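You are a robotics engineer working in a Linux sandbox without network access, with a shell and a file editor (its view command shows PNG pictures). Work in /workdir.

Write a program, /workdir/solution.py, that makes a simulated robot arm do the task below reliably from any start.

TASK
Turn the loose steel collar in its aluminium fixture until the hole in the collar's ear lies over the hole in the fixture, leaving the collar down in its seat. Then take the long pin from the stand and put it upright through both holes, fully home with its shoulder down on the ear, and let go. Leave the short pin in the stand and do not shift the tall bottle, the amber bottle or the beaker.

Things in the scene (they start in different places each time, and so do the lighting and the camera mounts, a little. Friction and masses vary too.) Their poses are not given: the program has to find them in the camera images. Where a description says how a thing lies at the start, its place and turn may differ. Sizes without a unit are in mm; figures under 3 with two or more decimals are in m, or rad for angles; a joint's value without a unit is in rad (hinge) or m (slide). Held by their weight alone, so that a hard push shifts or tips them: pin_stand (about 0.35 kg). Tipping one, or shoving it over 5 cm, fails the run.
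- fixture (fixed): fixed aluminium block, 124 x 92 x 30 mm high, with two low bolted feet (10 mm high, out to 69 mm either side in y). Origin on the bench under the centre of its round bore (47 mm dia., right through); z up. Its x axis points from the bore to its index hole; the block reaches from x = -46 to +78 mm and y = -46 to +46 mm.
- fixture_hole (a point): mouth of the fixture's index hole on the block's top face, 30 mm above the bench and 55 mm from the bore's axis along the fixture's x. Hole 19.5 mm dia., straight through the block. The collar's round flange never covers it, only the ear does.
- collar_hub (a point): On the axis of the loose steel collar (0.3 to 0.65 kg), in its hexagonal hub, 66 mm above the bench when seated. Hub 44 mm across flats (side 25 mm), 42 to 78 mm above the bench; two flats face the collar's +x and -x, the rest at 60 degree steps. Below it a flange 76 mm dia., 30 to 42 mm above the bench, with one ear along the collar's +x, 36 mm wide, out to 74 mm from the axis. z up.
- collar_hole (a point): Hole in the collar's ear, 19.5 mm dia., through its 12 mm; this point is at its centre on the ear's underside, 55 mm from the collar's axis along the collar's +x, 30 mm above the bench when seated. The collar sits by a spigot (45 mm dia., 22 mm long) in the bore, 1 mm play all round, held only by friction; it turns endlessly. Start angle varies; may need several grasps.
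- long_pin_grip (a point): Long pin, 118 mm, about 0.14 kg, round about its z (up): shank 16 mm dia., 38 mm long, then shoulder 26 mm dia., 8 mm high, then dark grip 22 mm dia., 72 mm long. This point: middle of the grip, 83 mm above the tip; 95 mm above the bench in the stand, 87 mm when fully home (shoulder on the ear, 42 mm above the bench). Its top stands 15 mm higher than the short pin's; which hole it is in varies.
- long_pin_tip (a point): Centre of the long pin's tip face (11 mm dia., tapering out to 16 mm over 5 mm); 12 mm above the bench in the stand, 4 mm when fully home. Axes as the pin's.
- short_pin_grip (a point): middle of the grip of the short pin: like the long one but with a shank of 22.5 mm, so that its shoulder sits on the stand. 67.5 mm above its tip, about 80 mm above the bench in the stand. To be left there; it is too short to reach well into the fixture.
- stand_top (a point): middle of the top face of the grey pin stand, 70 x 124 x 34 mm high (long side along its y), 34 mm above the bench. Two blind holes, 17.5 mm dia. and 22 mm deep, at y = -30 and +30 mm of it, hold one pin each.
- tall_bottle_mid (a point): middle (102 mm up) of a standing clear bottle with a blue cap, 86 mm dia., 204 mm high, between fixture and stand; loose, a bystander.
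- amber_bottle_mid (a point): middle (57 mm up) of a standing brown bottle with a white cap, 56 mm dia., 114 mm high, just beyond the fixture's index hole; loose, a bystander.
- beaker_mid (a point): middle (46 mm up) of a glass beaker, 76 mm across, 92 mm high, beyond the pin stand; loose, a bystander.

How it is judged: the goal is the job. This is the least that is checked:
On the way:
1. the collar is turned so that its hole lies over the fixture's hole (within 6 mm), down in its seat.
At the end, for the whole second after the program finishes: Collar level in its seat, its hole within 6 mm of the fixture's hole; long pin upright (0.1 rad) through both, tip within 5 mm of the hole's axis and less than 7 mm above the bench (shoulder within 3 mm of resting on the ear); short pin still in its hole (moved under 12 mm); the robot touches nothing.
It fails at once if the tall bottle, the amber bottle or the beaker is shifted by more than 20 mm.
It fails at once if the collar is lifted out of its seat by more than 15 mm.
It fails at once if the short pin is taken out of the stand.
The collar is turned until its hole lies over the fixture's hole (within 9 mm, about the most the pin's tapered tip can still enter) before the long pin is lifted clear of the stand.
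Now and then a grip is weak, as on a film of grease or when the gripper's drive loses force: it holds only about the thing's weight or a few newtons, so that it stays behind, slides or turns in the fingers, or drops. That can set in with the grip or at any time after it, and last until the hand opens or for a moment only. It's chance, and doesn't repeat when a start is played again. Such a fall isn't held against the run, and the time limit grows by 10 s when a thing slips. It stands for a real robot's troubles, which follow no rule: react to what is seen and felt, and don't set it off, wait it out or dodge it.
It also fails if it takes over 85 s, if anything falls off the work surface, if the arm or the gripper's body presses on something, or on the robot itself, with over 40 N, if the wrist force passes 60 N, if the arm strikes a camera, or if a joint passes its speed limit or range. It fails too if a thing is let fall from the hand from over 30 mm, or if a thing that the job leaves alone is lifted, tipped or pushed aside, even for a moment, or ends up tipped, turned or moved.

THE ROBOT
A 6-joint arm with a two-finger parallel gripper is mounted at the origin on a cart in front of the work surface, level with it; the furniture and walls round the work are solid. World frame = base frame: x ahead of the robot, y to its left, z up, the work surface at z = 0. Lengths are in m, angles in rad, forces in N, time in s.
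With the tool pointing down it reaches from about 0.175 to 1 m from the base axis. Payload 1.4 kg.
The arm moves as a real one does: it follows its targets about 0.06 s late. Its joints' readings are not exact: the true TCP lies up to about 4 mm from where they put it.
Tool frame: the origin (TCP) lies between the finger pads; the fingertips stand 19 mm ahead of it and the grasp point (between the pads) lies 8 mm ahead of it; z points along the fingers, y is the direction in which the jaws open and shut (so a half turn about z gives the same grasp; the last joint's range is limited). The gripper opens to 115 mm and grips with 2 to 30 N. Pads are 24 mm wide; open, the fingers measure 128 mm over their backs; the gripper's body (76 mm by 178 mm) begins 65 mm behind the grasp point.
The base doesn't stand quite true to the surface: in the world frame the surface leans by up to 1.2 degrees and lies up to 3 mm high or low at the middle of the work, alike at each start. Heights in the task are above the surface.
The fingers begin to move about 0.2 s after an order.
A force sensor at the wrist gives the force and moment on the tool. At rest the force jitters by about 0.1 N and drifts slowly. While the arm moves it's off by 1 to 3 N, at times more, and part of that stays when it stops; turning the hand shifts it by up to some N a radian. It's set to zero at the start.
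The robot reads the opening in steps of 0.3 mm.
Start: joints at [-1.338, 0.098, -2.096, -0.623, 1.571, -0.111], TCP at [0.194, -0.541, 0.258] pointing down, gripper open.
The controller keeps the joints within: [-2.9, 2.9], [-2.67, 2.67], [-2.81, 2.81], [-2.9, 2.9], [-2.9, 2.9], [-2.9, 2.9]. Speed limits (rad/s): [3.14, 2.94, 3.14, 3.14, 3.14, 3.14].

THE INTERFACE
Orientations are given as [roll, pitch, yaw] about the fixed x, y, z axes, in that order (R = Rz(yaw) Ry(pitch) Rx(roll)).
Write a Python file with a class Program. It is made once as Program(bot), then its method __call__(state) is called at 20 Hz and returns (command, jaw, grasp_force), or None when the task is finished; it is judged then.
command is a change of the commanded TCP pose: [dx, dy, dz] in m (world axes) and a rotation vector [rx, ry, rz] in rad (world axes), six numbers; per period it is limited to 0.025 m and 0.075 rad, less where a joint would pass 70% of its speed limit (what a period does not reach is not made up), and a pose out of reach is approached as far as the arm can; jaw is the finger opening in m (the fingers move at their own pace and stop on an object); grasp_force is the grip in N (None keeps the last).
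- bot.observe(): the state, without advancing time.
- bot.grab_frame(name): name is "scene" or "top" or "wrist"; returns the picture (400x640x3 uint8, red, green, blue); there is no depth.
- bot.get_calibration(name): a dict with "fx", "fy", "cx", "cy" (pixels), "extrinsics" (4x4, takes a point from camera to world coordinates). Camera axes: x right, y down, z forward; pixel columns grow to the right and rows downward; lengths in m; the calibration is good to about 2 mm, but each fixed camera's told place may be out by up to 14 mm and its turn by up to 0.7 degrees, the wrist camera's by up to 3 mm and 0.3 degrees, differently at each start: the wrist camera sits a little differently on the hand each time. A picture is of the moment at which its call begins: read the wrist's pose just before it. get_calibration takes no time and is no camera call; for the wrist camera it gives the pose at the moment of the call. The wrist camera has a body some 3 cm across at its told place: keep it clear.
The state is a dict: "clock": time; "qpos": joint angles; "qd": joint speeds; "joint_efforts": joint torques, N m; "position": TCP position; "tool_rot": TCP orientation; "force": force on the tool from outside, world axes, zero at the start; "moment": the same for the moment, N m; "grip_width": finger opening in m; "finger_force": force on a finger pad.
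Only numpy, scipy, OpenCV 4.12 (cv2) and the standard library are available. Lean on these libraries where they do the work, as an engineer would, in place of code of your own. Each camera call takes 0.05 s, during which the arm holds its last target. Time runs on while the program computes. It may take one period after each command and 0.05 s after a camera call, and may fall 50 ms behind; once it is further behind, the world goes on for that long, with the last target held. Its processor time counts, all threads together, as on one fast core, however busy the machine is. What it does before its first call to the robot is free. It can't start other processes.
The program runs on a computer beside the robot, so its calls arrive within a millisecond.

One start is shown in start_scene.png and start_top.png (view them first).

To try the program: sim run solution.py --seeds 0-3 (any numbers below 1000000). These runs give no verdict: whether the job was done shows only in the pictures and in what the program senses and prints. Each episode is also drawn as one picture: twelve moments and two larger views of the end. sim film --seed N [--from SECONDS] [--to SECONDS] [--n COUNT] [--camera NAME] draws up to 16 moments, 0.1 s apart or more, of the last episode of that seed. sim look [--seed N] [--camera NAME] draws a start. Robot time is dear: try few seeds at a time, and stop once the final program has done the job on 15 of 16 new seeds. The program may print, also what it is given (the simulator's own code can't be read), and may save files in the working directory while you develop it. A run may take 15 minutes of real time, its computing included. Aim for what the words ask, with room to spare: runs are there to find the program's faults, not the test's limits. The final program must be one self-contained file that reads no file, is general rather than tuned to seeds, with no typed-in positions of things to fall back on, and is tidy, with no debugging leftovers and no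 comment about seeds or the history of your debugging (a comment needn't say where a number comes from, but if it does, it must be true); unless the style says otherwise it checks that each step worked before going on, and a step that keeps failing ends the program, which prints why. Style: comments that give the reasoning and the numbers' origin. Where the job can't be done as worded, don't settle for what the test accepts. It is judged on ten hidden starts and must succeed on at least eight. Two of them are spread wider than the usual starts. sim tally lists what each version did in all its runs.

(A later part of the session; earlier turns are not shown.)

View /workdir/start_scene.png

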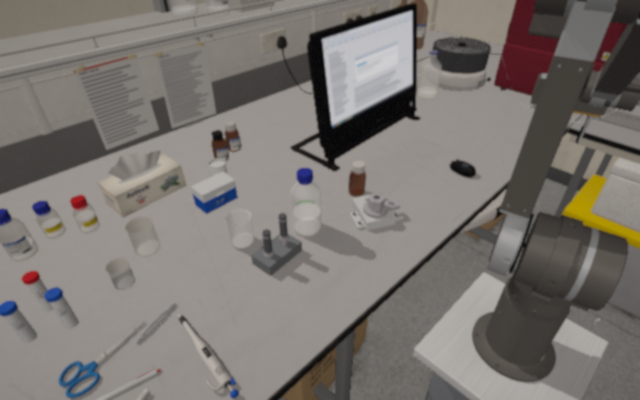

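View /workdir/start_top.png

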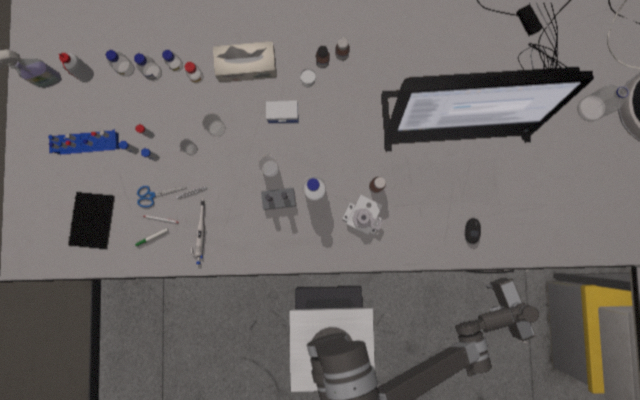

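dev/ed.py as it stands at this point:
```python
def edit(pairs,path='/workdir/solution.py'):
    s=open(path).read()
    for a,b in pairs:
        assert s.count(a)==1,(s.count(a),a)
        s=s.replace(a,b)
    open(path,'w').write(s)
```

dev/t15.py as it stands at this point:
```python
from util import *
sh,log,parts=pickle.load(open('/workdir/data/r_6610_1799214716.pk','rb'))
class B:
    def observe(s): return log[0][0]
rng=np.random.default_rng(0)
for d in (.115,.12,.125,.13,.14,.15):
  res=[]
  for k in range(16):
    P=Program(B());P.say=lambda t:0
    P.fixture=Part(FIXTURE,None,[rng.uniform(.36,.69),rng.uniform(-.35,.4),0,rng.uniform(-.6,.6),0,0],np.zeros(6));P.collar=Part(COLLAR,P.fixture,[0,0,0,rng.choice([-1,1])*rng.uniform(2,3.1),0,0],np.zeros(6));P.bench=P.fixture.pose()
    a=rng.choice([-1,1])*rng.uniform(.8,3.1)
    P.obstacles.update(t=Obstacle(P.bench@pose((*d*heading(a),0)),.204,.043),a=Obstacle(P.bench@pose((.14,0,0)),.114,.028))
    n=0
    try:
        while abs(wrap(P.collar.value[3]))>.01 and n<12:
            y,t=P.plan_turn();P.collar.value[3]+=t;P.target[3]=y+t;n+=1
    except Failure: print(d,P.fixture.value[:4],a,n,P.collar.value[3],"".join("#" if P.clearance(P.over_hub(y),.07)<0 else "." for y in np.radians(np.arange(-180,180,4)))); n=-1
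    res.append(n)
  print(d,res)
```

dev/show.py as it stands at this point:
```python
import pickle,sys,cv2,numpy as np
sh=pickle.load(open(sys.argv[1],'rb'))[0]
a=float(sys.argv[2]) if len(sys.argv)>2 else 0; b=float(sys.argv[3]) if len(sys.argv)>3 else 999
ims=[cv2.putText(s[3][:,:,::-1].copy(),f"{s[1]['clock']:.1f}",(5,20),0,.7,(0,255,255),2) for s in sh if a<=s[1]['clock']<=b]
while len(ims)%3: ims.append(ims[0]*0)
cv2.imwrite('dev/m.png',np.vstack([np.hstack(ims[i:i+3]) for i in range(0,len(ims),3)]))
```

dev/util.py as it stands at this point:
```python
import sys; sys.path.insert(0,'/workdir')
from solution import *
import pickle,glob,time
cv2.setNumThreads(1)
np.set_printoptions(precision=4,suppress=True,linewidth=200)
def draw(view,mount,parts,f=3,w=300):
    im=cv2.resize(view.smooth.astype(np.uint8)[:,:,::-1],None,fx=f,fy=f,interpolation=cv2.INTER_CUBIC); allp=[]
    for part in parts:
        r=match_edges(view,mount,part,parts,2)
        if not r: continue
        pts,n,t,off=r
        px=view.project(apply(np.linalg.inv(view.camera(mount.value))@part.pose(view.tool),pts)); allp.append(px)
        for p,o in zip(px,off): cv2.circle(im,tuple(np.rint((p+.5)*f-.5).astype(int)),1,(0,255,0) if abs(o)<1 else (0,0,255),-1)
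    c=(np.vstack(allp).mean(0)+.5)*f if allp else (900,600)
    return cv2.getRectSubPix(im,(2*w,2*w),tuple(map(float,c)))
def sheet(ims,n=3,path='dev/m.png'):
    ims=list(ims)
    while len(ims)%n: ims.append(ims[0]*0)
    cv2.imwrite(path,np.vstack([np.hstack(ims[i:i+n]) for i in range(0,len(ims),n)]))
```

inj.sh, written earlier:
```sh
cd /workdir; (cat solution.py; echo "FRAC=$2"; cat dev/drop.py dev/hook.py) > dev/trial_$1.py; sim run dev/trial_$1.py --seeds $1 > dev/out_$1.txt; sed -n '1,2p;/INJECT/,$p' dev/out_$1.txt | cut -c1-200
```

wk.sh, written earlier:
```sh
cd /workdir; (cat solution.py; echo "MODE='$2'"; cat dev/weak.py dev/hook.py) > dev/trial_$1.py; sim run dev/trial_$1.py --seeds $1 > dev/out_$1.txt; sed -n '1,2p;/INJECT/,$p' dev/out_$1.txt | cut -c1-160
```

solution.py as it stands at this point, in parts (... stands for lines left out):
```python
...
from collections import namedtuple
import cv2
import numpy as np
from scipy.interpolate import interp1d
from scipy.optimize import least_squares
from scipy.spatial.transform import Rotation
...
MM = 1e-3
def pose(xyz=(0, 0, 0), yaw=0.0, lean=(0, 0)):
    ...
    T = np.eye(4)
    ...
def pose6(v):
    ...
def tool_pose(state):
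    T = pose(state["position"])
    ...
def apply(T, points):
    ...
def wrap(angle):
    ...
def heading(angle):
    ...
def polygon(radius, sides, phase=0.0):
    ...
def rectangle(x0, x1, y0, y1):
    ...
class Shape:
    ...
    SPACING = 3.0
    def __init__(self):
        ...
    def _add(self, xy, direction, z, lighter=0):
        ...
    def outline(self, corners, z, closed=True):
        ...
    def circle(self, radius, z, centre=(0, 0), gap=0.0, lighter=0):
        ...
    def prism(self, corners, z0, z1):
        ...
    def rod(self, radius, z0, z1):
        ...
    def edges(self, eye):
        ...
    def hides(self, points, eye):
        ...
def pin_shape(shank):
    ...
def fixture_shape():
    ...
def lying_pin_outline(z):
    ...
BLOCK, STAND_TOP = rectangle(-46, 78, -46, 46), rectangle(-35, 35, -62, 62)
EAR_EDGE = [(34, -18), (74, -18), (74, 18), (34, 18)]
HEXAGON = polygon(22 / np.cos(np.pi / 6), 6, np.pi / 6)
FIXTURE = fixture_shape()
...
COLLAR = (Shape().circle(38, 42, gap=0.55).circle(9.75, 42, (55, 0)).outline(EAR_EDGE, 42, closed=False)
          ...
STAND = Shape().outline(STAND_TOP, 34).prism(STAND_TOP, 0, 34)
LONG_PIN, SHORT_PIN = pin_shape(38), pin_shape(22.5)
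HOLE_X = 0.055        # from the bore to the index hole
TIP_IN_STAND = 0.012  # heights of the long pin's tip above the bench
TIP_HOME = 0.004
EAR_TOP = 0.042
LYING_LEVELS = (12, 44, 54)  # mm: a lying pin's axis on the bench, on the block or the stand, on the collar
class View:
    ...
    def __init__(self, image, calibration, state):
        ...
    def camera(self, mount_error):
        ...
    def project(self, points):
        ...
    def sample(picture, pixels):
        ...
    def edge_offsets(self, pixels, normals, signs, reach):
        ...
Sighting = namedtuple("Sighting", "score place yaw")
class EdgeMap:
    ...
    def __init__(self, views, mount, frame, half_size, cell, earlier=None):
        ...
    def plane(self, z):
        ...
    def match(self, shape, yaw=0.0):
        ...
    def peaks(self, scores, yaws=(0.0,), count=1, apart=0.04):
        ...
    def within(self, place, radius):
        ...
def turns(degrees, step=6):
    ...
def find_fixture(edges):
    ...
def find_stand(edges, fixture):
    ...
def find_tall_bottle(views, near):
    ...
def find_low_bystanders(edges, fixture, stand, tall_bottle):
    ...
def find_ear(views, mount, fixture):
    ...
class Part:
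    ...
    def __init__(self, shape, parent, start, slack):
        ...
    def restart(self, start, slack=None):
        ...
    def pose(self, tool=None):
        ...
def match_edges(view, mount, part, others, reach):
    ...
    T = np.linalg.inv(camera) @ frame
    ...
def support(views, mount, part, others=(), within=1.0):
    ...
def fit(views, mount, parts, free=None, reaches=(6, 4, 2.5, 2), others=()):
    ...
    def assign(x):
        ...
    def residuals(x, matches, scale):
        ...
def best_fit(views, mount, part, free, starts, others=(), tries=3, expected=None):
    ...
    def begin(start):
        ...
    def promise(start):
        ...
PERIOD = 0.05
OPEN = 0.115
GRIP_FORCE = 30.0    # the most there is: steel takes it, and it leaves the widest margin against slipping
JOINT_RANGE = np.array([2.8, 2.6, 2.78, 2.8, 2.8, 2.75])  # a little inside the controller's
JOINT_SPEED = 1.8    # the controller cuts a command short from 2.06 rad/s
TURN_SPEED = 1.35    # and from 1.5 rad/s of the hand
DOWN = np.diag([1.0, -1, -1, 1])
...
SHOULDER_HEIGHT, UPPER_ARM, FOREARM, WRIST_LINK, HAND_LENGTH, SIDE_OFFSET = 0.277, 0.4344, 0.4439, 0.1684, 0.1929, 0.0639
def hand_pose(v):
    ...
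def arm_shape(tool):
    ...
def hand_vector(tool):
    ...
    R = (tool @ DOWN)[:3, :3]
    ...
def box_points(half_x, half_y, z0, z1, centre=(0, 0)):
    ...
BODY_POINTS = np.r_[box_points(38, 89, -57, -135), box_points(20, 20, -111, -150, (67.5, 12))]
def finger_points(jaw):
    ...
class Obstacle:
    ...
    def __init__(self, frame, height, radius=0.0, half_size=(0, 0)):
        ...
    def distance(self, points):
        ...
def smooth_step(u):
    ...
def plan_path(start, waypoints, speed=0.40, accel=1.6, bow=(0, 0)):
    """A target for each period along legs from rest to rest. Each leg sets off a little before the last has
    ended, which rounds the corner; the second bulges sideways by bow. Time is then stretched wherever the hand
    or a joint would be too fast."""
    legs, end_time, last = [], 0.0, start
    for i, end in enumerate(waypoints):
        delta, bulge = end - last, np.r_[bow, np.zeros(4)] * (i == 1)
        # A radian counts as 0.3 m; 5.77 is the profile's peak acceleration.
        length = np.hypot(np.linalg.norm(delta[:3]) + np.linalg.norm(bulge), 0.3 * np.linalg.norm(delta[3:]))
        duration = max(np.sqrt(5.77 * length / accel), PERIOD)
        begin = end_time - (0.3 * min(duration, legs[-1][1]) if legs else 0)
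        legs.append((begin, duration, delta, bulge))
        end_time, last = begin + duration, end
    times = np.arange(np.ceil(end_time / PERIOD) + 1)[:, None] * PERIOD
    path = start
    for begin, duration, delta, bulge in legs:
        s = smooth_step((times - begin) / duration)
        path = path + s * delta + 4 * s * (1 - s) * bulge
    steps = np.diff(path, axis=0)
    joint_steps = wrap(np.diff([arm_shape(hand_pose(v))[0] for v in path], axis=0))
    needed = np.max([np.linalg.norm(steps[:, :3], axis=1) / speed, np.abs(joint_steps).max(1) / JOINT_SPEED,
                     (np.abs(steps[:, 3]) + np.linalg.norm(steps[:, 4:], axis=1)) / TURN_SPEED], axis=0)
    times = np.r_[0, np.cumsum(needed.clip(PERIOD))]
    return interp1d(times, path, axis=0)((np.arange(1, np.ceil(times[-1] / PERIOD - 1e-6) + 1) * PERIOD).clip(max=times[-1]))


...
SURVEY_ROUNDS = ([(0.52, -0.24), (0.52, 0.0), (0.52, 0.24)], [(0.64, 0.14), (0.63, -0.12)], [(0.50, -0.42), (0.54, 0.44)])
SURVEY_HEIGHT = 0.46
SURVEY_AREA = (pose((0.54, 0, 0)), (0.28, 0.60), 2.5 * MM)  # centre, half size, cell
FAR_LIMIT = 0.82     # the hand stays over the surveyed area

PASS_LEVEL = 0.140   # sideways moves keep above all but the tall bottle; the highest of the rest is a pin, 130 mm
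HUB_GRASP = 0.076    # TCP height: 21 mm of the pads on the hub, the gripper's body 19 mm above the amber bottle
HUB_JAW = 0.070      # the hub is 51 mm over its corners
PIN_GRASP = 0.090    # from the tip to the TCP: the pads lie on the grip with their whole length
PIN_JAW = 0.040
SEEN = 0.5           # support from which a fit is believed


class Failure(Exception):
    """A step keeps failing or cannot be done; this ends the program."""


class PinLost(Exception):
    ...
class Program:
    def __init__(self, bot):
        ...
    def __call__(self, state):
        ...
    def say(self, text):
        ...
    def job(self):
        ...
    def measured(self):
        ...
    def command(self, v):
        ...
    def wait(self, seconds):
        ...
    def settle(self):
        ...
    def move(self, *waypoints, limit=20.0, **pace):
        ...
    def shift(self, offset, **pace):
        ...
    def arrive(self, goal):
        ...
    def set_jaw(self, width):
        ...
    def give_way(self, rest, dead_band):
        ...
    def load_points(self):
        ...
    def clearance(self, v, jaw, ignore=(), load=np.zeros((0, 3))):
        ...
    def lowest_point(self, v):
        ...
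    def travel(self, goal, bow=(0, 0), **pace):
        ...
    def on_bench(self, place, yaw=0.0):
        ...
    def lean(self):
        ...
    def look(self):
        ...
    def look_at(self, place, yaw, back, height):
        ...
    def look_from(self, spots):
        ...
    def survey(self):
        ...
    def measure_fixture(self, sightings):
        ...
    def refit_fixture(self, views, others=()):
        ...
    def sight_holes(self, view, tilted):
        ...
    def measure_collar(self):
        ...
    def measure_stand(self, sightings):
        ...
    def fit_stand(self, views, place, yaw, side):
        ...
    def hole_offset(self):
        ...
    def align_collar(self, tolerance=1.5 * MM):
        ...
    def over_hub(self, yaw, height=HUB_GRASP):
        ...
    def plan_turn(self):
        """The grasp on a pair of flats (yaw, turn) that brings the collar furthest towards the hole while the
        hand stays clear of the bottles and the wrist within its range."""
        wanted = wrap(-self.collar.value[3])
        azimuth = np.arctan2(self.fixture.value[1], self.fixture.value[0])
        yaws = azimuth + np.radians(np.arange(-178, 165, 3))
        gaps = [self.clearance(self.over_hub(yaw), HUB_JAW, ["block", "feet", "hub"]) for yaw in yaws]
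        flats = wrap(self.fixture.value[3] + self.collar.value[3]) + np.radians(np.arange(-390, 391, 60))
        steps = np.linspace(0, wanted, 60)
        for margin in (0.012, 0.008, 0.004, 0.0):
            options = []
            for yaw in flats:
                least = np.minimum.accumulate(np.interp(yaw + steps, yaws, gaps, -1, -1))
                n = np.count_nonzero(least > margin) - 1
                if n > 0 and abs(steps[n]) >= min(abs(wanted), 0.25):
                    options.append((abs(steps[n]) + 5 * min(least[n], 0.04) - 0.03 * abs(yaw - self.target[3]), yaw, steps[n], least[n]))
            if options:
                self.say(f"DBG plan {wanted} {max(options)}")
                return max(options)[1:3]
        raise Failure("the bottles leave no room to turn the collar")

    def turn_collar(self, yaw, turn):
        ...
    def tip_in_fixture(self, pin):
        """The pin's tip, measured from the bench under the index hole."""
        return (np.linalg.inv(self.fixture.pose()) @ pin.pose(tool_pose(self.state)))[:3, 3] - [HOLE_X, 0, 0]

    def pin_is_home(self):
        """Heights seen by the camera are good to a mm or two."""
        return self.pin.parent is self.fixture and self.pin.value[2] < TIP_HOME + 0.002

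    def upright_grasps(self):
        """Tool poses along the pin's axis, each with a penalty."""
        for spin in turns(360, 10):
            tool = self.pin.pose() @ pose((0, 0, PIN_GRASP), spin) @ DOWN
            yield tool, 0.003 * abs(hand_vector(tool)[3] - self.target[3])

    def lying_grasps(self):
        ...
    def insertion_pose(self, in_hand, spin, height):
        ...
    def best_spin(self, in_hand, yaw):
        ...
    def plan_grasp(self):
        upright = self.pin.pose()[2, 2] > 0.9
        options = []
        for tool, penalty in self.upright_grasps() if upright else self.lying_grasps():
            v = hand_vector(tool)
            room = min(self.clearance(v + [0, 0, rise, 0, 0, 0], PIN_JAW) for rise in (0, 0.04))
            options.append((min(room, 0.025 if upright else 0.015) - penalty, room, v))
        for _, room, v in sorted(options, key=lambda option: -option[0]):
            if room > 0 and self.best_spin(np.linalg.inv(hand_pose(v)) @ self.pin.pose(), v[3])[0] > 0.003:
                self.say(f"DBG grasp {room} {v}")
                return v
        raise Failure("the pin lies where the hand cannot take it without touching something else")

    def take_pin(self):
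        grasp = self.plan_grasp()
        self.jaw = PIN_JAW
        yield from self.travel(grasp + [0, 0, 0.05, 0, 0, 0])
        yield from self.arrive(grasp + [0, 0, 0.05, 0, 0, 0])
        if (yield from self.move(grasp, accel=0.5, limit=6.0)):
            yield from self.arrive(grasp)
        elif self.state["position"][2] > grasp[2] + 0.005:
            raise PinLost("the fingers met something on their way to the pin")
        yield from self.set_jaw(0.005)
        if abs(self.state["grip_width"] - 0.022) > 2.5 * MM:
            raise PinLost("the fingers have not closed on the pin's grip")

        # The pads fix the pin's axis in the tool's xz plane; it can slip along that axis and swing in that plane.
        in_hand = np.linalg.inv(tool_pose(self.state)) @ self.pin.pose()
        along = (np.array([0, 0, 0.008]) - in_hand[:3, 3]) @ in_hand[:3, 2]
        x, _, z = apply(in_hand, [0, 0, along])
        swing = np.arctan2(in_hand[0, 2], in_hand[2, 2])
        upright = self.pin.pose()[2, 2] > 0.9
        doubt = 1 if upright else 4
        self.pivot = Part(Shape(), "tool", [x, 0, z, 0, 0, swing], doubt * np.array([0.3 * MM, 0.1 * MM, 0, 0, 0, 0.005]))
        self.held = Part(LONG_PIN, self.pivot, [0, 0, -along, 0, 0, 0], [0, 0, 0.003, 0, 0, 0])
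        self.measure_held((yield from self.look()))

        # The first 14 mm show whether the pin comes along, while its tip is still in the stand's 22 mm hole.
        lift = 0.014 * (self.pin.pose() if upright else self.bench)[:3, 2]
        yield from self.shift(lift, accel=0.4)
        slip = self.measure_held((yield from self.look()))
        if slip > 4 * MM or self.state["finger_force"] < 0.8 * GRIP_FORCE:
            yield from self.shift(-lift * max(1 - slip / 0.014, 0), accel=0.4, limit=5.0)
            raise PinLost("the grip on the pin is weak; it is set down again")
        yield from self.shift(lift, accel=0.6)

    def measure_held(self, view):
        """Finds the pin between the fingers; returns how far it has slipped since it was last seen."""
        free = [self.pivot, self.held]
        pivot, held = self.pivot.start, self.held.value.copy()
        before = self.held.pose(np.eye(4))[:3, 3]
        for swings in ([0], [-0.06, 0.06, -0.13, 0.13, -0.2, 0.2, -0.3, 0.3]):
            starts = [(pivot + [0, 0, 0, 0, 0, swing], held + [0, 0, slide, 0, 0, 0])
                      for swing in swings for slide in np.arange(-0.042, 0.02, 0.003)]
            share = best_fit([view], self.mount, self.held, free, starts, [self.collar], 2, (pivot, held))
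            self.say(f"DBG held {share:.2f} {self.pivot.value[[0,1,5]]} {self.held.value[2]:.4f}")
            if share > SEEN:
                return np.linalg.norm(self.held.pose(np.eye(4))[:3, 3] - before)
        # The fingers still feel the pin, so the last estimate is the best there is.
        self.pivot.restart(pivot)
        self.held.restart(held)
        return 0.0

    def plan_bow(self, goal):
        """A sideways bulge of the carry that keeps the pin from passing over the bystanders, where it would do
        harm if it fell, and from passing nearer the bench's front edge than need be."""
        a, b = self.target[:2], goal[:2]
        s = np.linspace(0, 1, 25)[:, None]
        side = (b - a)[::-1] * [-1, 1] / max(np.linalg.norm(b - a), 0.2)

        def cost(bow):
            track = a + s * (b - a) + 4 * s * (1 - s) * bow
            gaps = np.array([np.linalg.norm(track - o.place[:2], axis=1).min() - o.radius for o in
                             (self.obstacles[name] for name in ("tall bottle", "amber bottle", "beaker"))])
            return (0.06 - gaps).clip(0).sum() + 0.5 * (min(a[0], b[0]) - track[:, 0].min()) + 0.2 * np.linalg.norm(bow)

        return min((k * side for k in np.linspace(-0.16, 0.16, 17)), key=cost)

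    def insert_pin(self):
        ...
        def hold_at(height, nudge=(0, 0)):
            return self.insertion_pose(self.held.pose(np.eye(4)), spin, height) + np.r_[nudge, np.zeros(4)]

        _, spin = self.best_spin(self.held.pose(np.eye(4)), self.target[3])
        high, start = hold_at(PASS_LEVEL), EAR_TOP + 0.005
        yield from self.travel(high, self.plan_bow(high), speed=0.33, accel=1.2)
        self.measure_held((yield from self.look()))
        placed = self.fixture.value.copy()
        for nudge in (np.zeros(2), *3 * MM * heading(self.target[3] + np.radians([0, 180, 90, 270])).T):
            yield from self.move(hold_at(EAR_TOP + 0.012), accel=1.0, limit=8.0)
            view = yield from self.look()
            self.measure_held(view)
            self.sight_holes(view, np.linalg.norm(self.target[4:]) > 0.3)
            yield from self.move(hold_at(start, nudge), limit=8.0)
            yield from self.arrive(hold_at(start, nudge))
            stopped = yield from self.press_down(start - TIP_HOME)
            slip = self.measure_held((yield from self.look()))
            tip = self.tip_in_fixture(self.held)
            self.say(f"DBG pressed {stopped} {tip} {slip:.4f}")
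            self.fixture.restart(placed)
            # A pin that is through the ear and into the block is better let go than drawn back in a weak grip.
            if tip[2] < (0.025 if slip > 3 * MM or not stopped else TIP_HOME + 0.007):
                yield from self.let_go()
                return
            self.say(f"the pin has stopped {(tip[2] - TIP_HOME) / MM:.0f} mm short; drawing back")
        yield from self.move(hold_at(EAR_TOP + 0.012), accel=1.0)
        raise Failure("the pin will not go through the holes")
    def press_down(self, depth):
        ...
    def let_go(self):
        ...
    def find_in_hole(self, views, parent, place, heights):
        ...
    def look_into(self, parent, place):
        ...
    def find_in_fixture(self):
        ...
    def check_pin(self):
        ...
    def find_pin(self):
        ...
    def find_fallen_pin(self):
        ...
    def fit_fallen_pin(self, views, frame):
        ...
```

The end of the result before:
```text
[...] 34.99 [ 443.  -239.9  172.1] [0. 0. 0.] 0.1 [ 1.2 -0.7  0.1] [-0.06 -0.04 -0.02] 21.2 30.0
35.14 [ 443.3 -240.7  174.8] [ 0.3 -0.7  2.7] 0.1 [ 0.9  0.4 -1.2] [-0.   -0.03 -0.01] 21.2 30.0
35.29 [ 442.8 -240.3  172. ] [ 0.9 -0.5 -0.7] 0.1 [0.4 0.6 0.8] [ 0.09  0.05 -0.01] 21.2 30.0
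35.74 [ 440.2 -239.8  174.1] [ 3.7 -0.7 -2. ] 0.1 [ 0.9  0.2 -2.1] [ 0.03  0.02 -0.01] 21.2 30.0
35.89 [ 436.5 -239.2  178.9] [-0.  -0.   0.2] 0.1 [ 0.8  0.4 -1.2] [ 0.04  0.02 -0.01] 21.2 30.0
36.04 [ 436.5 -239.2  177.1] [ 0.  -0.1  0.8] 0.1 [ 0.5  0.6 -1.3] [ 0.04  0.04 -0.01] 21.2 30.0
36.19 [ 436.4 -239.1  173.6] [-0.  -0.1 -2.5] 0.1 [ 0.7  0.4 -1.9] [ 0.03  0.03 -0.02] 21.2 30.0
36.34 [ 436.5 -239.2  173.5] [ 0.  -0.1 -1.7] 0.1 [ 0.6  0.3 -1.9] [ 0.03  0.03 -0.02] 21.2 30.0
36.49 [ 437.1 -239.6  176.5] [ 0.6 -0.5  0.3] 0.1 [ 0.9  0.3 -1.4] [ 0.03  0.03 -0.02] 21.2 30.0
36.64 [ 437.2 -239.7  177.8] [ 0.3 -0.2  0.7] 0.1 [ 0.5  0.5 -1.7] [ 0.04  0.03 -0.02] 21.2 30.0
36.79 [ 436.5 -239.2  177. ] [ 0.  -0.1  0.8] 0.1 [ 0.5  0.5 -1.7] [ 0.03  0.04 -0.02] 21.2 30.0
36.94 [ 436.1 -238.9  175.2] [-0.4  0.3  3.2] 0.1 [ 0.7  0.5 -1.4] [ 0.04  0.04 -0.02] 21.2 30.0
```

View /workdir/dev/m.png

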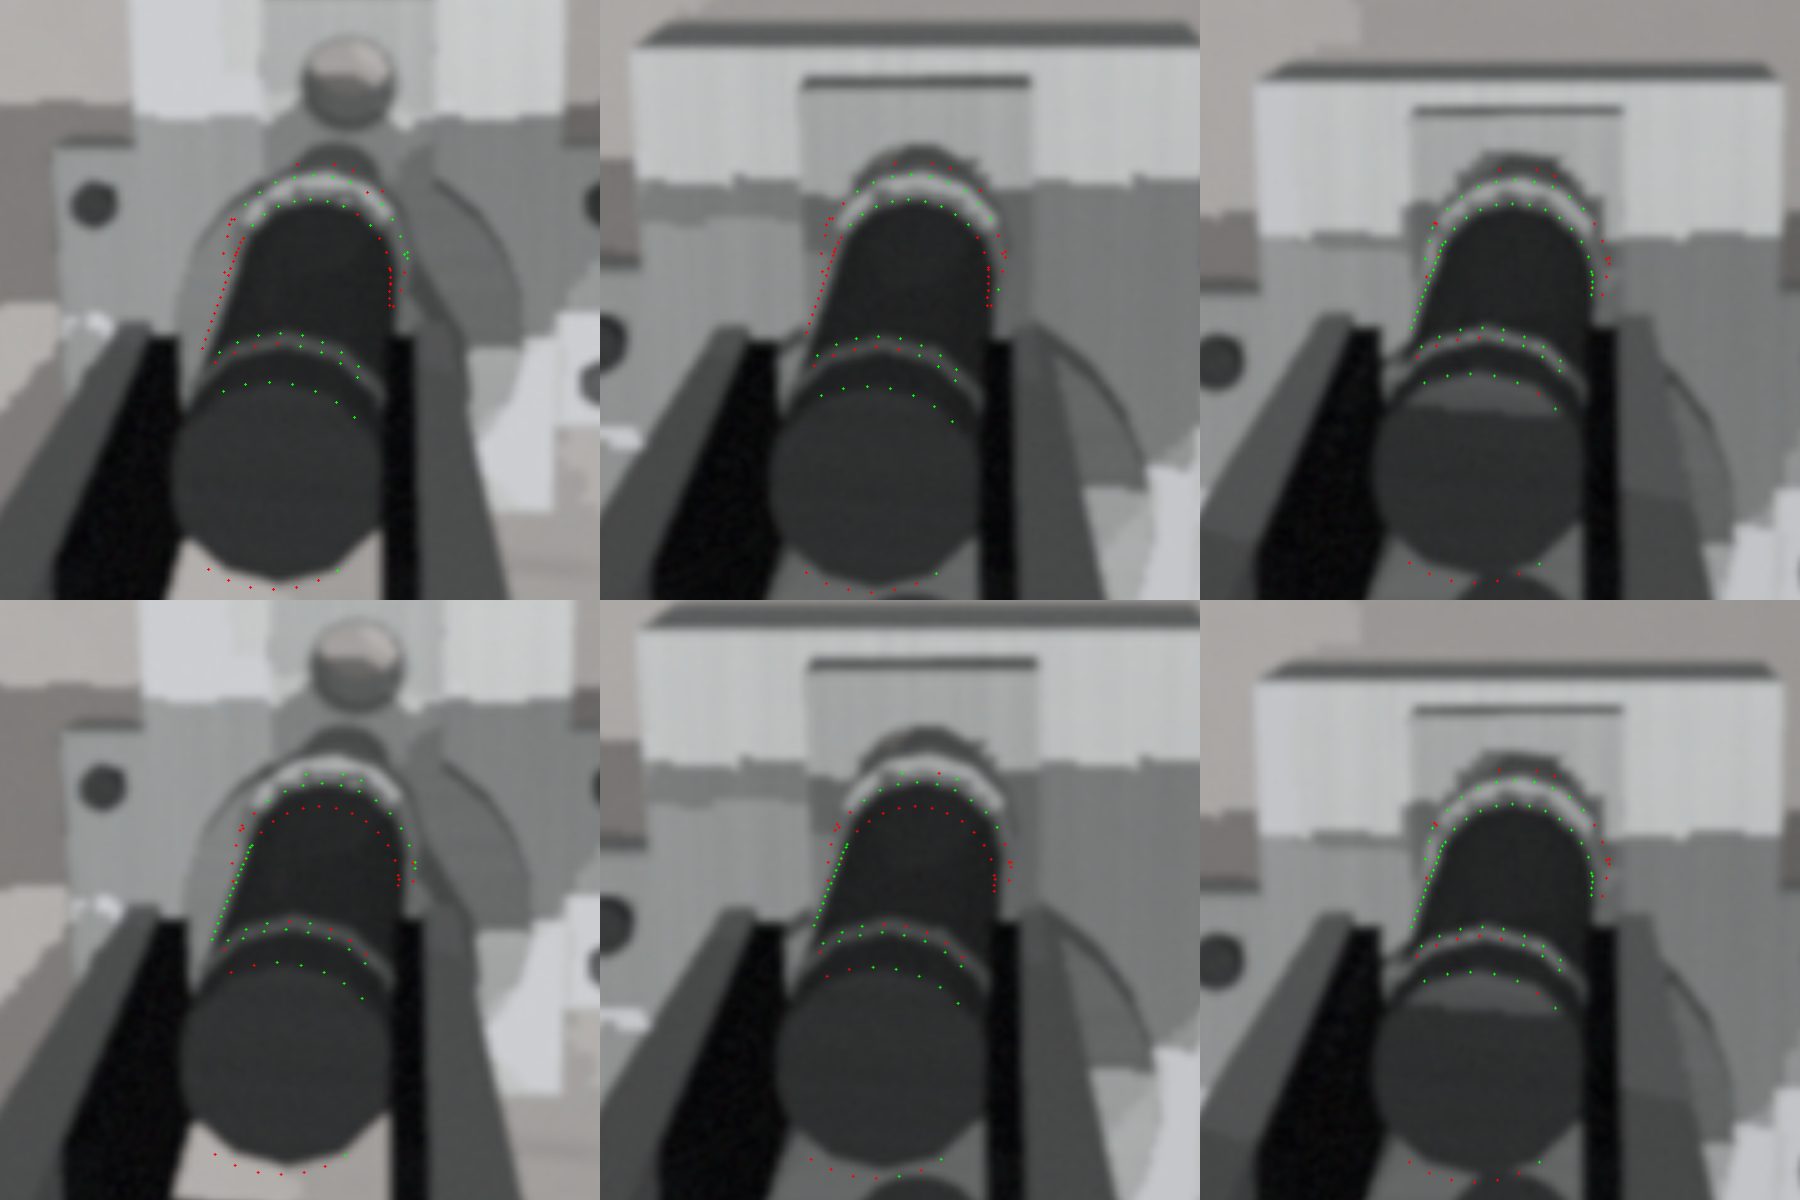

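```bash
cd /workdir/dev; python3 - <<'E'
from ed import edit
s=open('/workdir/solution.py').read()
def between(a,b): return s[s.index(a):s.index(b,s.index(a))]
edit([
(between("        # The pads fix the pin's axis","        self.measure_held((yield"),'''        # The pads centre the pin and put its axis in the tool's xz plane. Its place in that plane is known from
        # where it was seen: very well for a standing pin, to a mm or so for a lying one.
        in_hand = np.linalg.inv(tool_pose(self.state)) @ self.pin.pose()
        along = ([0, 0, 0.008] - in_hand[:3, 3]) @ in_hand[:3, 2]
        x, _, z = apply(in_hand, [0, 0, along])
        axis = Part(Shape(), "tool", [x, 0, z, 0, 0, np.arctan2(in_hand[0, 2], in_hand[2, 2])], np.zeros(6))
        upright = self.pin_stands()
        self.pivot = Part(Shape(), axis, np.zeros(6), (1 if upright else 4) * FIRM_HOLD)
        self.held = Part(LONG_PIN, self.pivot, [0, 0, -along, 0, 0, 0], [0, 0, 0.003, 0, 0, 0])
'''),
(between('        free = [self.pivot, self.held]','    def plan_bow'),'''        free = [self.pivot, self.held]
        pivot, held, slack = self.pivot.start, self.held.value.copy(), self.pivot.slack
        before = self.held.pose(np.eye(4))[:3, 3]
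        for swings in ([0], [0, -0.07, 0.07, -0.15, 0.15, -0.25, 0.25]):
            starts = [(pivot + [0, 0, 0, 0, 0, swing], held + [0, 0, slide, 0, 0, 0])
                      for swing in swings for slide in np.arange(-0.042, 0.02, 0.003)]
            share = best_fit([view], self.mount, self.held, free, starts, [self.collar], 2, (pivot, held))
            slip = np.linalg.norm(self.held.pose(np.eye(4))[:3, 3] - before)
            self.say(f"DBG held {share:.2f} {self.pivot.value[[0,1,4,5]]} {self.held.value[2]:.4f}")
            if share > SEEN and (slip < 0.008 or len(swings) > 1):
                return slip
            self.pivot.slack = LOOSE_HOLD
        # The fingers still feel the pin, so the last estimate is the best there is.
        self.pivot.restart(pivot, slack)
        self.held.restart(held)
        return 0.0

'''),
("SEEN = 0.5 ","FIRM_HOLD = np.array([0.3 * MM, 0.1 * MM, 0, 0, 0.002, 0.005])  # slack of the pin's axis between the pads\nLOOSE_HOLD = np.array([1.5 * MM, 0.5 * MM, 0, 0, 0.03, 0.03])   # the same after it has slipped\nSEEN = 0.5 "),
('''    def upright_grasps(self):''','''    def pin_stands(self):
        return self.pin.pose()[2, 2] > 0.9

    def upright_grasps(self):'''),
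("        upright = self.pin.pose()[2, 2] > 0.9\n        options = []","        upright = self.pin_stands()\n        options = []"),
('''short; drawing back")
        yield from self.move(hold_at(EAR_TOP + 0.012), accel=1.0)
''','''short; drawing back")
            yield from self.shift((EAR_TOP + 0.012 - tip[2]) * self.bench[:3, 2], accel=0.6, limit=40.0)
'''),
('''        duration = max(np.sqrt(5.77 * length / accel), PERIOD)
''','''        # Legs quicker than 0.4 s would set the arm swinging.
        duration = max(np.sqrt(5.77 * length / accel), 0.4 if length > MM else PERIOD)
'''),
("for margin in (0.012, 0.008, 0.004, 0.0):","for margin, worthwhile in ((0.012, 0.25), (0.008, 0.25), (0.004, 0.15), (0.0, 0.03)):"),
("min(abs(wanted), 0.25)","min(abs(wanted), worthwhile)"),
])
E
python3 t15.py | grep -v '#'; bash wk.sh 54 slide; bash inj.sh 55 0.4; bash inj.sh 56 0.2; bash inj.sh 57 0.9
```

```text
0.115 [3, -1, 3, 4, 4, 3, 3, 3, 3, 3, 3, 4, 3, 3, 3, 4]
0.12 [3, 4, 4, -1, 3, 3, 3, 3, 3, 3, 3, 3, 3, 4, 3, 3]
0.125 [3, 3, 3, 3, 3, 3, 3, 3, 3, 3, 3, 3, -1, 3, 3, 3]
0.13 [3, 3, 3, 3, 3, 3, 3, 3, 3, 2, 3, 3, 2, 6, 3, 3]
0.14 [3, 3, 2, 3, 3, 3, 3, 3, 3, 3, 2, 3, 4, 2, 2, 3]
0.15 [3, 2, 2, 3, 3, 2, 2, 3, 2, 3, 3, 3, 2, 2, 2, 2]
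seed 54: ran (39.56 s, 2.41 s of it while the program computed)
  peaks (forces smoothed over 0.04 s; joint_speed as a share of its limit): {'wrist_N': 7.67, 'joint_speed': 0.45}
    INJECT
     30.9 s  DBG held 0.44 [ 0.0002  0.      0.0003 -0.0011] -0.1166
     30.9 s  DBG held 0.57 [ 0.0014  0.     -0.0039 -0.0686] -0.1204
     32.0 s  DBG held 0.66 [ 0.0013  0.0003  0.0056 -0.0375] -0.1190
     32.0 s  DBG sight [0.71 0.72] [0.0005 0.0001 0.0003 0.     0.     0.    ]
     34.5 s  DBG held 0.78 [ 0.0013  0.0003  0.003  -0.0509] -0.1196
     34.5 s  DBG pressed True [ 0.0001 -0.0008  0.0021] 0.0017
     37.7 s  DBG refit [0.73 0.89] [ 0.0006  0.     -0.0003  0.0012  0.      0.    ] [-0.0002 -0.0006  0.    ]
     37.7 s  DBG in hole 0.8298611111111112 [ 0.0553 -0.0003  0.0027  0.      0.0104  0.0114]
     37.7 s  done: the pin is home and the hand is clear
    data/r_4594_1799215711.pk
seed 54 drawn, picture: /workdir/pics/film_33_54.png
1 run
seed 55: ran (40.18 s, 4.08 s of it while the program computed)
  peaks (forces smoothed over 0.04 s; joint_speed as a share of its limit): {'wrist_N': 2.72, 'joint_speed': 0.45}
    INJECT drop at 26.7 [0.665  0.0379 0.2304]
     27.3 s  the fingers have closed on nothing
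     32.3 s  DBG fallen Sighting(score=0.6937025785446167, place=array([ 0.6825, -0.135 ,  0.    ]), yaw=4.71238898038469)
     36.3 s  DBG fallen fit 0.69 [ 0.6772 -0.1385  0.0179  4.7404 -0.0245 -0.0161] 0.006
     36.3 s  DBG fallen fit 0.59 [ 0.6759 -0.1382  0.024   4.7315 -0.0245 -0.0161] 0.051
     38.8 s  DBG refit [0.7  0.83] [-0.0001 -0.0001 -0.0001 -0.0004  0.      0.    ] [0.001  0.0001 0.    ]
     38.8 s  the holes are 1.0 mm apart after 0 grasp(s)
     38.8 s  giving up: the pin lies where the hand cannot take it without touching something else
    data/r_586_1799215765.pk
seed 55 drawn, picture: /workdir/pics/film_34_55.png
1 run
seed 56: ran (25.97 s, 1.82 s of it while the program computed)
  peaks (forces smoothed over 0.04 s; joint_speed as a share of its limit): {'wrist_N': 1.79, 'joint_speed': 0.61}
seed 57: ran (41.76 s, 3.71 s of it while the program computed)
  peaks (forces smoothed over 0.04 s; joint_speed as a share of its limit): {'wrist_N': 3.45, 'joint_speed': 0.45}
    INJECT drop at 25.3417 [0.6361 0.1996 0.2279]
     25.9 s  the fingers have closed on nothing
     29.4 s  DBG refit [0.74 0.89] [ 0.0007 -0.0002  0.0002  0.0002  0.      0.    ] [-0.0001  0.0004  0.    ]
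     29.4 s  DBG in hole 0.16943521594684385 [ 0.0549 -0.      0.0038  0.     -0.083  -0.0421]
     34.1 s  DBG fallen Sighting(score=0.6404740214347839, place=array([ 0.645, -0.07 ,  0.   ]), yaw=3.141592653589793)
     37.7 s  DBG fallen fit 0.78 [ 0.6405 -0.0722  0.0164  3.094  -0.0183 -0.013 ] -0.002
     40.4 s  DBG refit [0.75 0.84] [-0.0006  0.0003 -0.      0.      0.      0.    ] [0.0003 0.0006 0.    ]
     40.4 s  the holes are 0.7 mm apart after 0 grasp(s)
     40.4 s  giving up: the pin lies where the hand cannot take it without touching something else
    data/r_4535_1799215852.pk
seed 57 drawn, picture: /workdir/pics/film_36_57.png
1 run
```

```bash
cd /workdir; cut -c1-200 dev/out_56.txt; python3 dev/show.py $(grep -o 'data/r.*pk' dev/out_56.txt); cp dev/m.png dev/m2.png; python3 dev/show.py data/r_586_1799215765.pk 33 37; cp dev/m.png dev/a.png;  python3 dev/show.py data/r_4535_1799215852.pk 34.5 38; python3 -c "
import cv2,numpy as np
cv2.imwrite('dev/m.png',np.vstack([cv2.imread('dev/a.png'),cv2.imread('dev/m.png')])[:,:1280])"
```

View /workdir/dev/m2.png

View /workdir/dev/m.png

```text
seed 56: ran (25.97 s, 1.82 s of it while the program computed)
  peaks (forces smoothed over 0.04 s; joint_speed as a share of its limit): {'wrist_N': 1.79, 'joint_speed': 0.61}
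  printed:
      4.5 s  DBG survey [0.58, 0.33, 0.51, 0.28, 0.27] [0.565  0.2675 0.    ] [ 0.535  -0.1475  0.    ] [0.5755 0.0235 0.    ]
      4.5 s  DBG amber [0.695  0.3075 0.    ] beaker [ 0.66 -0.14  0.  ]
      9.7 s  DBG fixture [0.86 0.85] [ 0.5623  0.2696 -0.0046  0.2712 -0.0165 -0.0061] -1.23 [-0.0004 -0.0025 -0.0002  0.0013 -0.0011 -0.0069]
      9.7 s  DBG plan 1.227963157327708 (1.416958724288203, -0.43318556534982766, 1.227963157327708, 0.04307217673528243)
     14.6 s  DBG turned 0.043722 29.960163831710815 [0.6052 0.5601 0.1234] [0. 0. 0. 0. 0. 0.]
     16.6 s  DBG refit [0.74 0.83] [-0.      0.0001 -0.0001  0.      0.      0.    ] [0.0004 0.0002 0.    ]
     16.6 s  the holes are 0.5 mm apart after 1 grasp(s)
     19.5 s  DBG stand [0.53 0.34 0.23]
     19.5 s  DBG stand [0.53 0.27 0.2 ]
     22.0 s  DBG stand [0.03 0.03 0.08]
     22.0 s  DBG stand [0.04 0.09 0.04]
     24.5 s  DBG stand [0.07 0.12 0.05]
     24.5 s  DBG stand [0.06 0.07 0.13]
     24.5 s  giving up: the stand was not found, or its pins cannot be told apart
    data/r_6229_1799215816.pk
seed 56 drawn, picture: /workdir/pics/film_35_56.png
1 run
```

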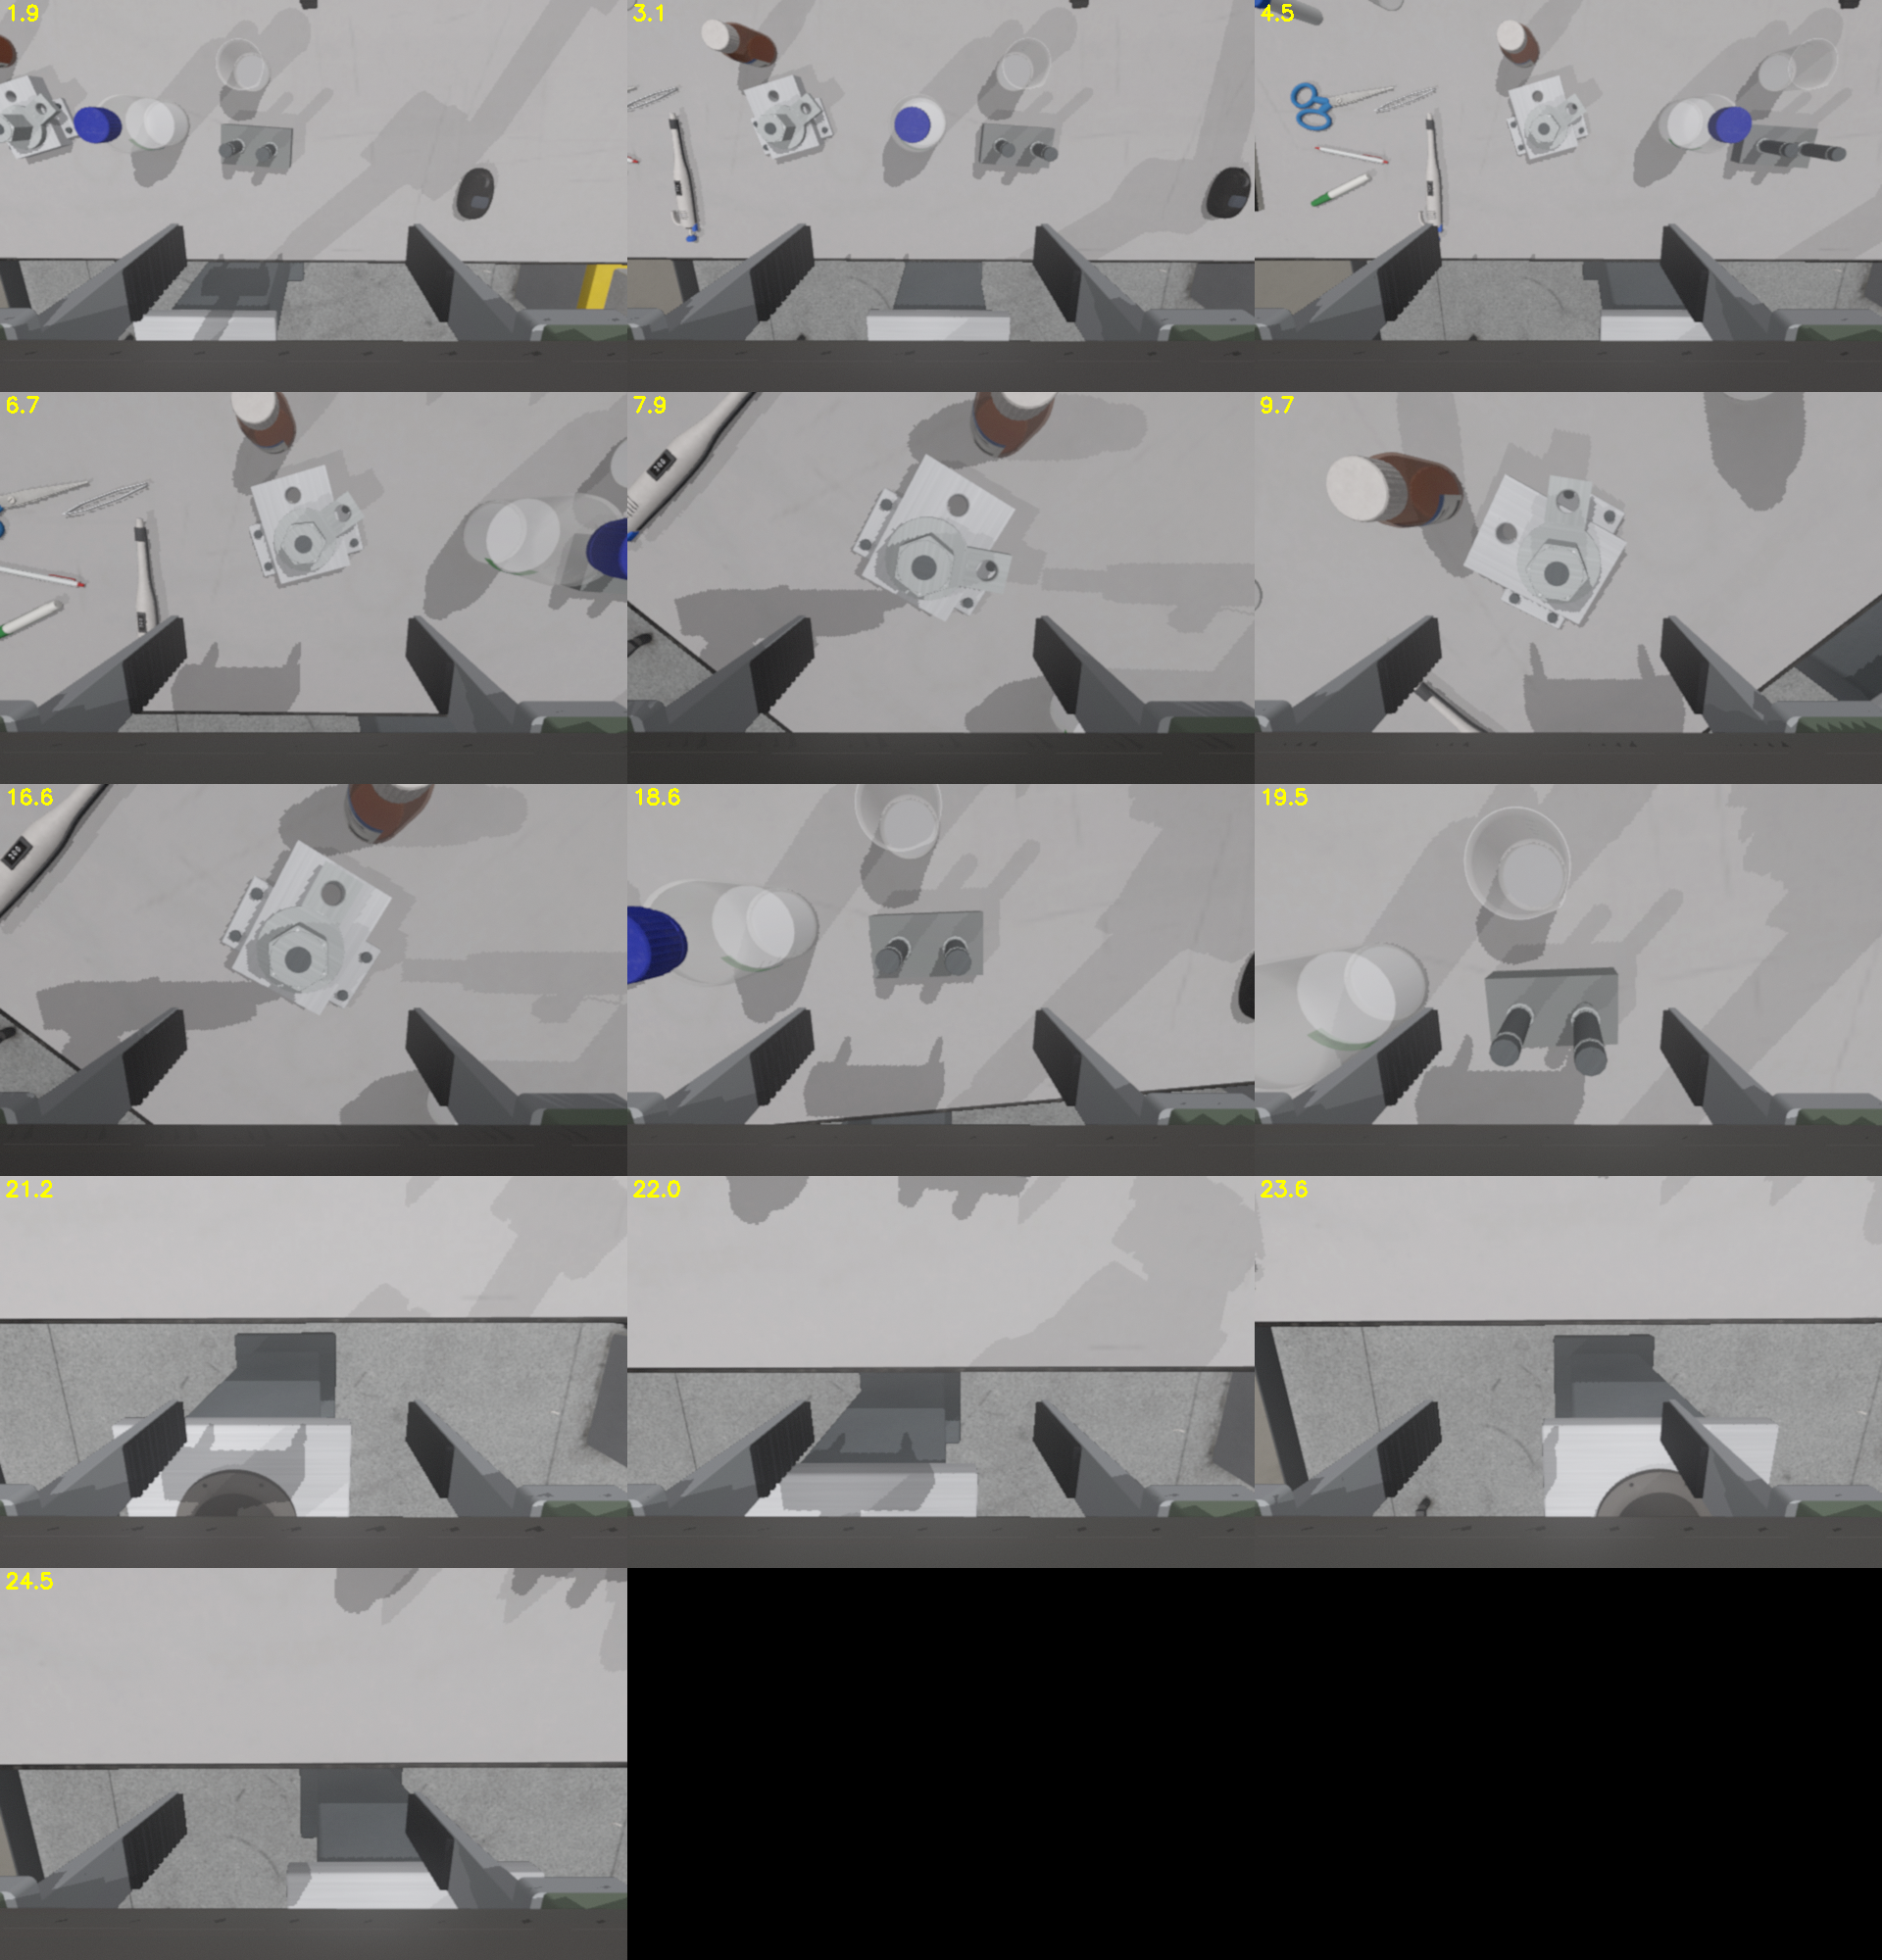

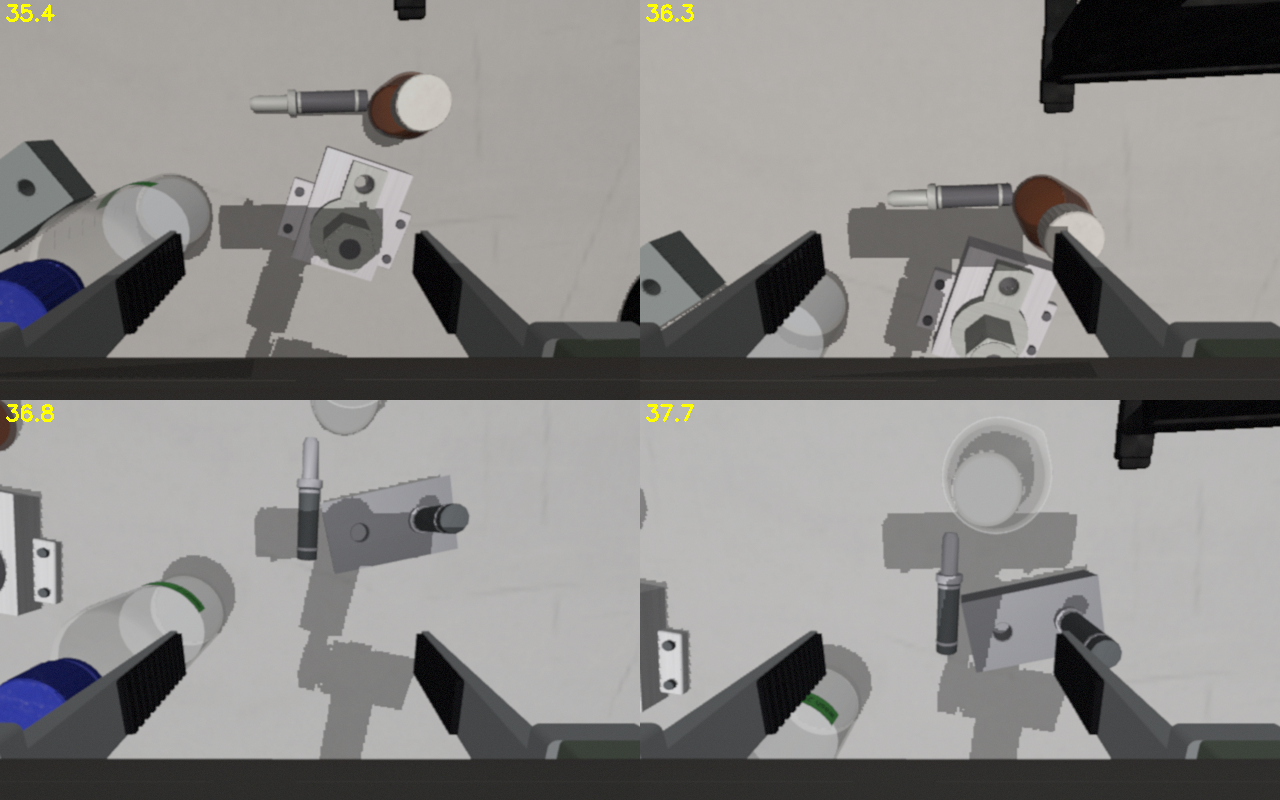

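```bash
cd /workdir/dev; cat > t17.py <<'E'
from util import *
import solution
for f in sorted(glob.glob('/workdir/data/r_6229*')):
    sh,_,parts=pickle.load(open(f,'rb'));m=Part(Shape(),None,parts['mount'],np.zeros(6))
    V=[View(im,c,st) for n,st,c,im in sh if 18<st['clock']<20]
    V0=[View(im,c,st) for n,st,c,im in sh if st['clock']<5]
    print(find_stand(EdgeMap(V0,Part(Shape(),None,np.zeros(6),0),*SURVEY_AREA),parts['fixture'][:3]))
    e=EdgeMap(V,m,pose((.535,-.1475,.002),0,parts['fixture'][4:]),(.1,.1),.0015);S=find_stand(e,parts['fixture'][:3]);print(S)
    st=Part(STAND,None,[*S[0].place,S[0].yaw,*parts['fixture'][4:]],[.02,.02,.005,.2,.003,.003]);print(fit(V,m,[st]),st.value)
E
python3 t17.py
```

```text
[Sighting(score=0.5122947096824646, place=array([ 0.535 , -0.1475,  0.    ]), yaw=np.float64(3.036872898470133)), Sighting(score=0.2801300883293152, place=array([ 0.28, -0.1 ,  0.  ]), yaw=np.float64(0.0)), Sighting(score=0.27477115392684937, place=array([0.28  , 0.1375, 0.    ]), yaw=np.float64(0.0))]
[Sighting(score=0.6542371511459351, place=array([ 0.5295, -0.144 ,  0.0019]), yaw=np.float64(3.036872898470133)), Sighting(score=0.3466612696647644, place=array([ 0.504 , -0.114 ,  0.0013]), yaw=np.float64(1.4660765716752369)), Sighting(score=0.3018530011177063, place=array([ 0.501 , -0.171 ,  0.0022]), yaw=np.float64(1.5707963267948966))]
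[np.float64(0.7620967741935484)] [ 0.5292 -0.1436  0.003   3.0696 -0.0166 -0.0057]
```

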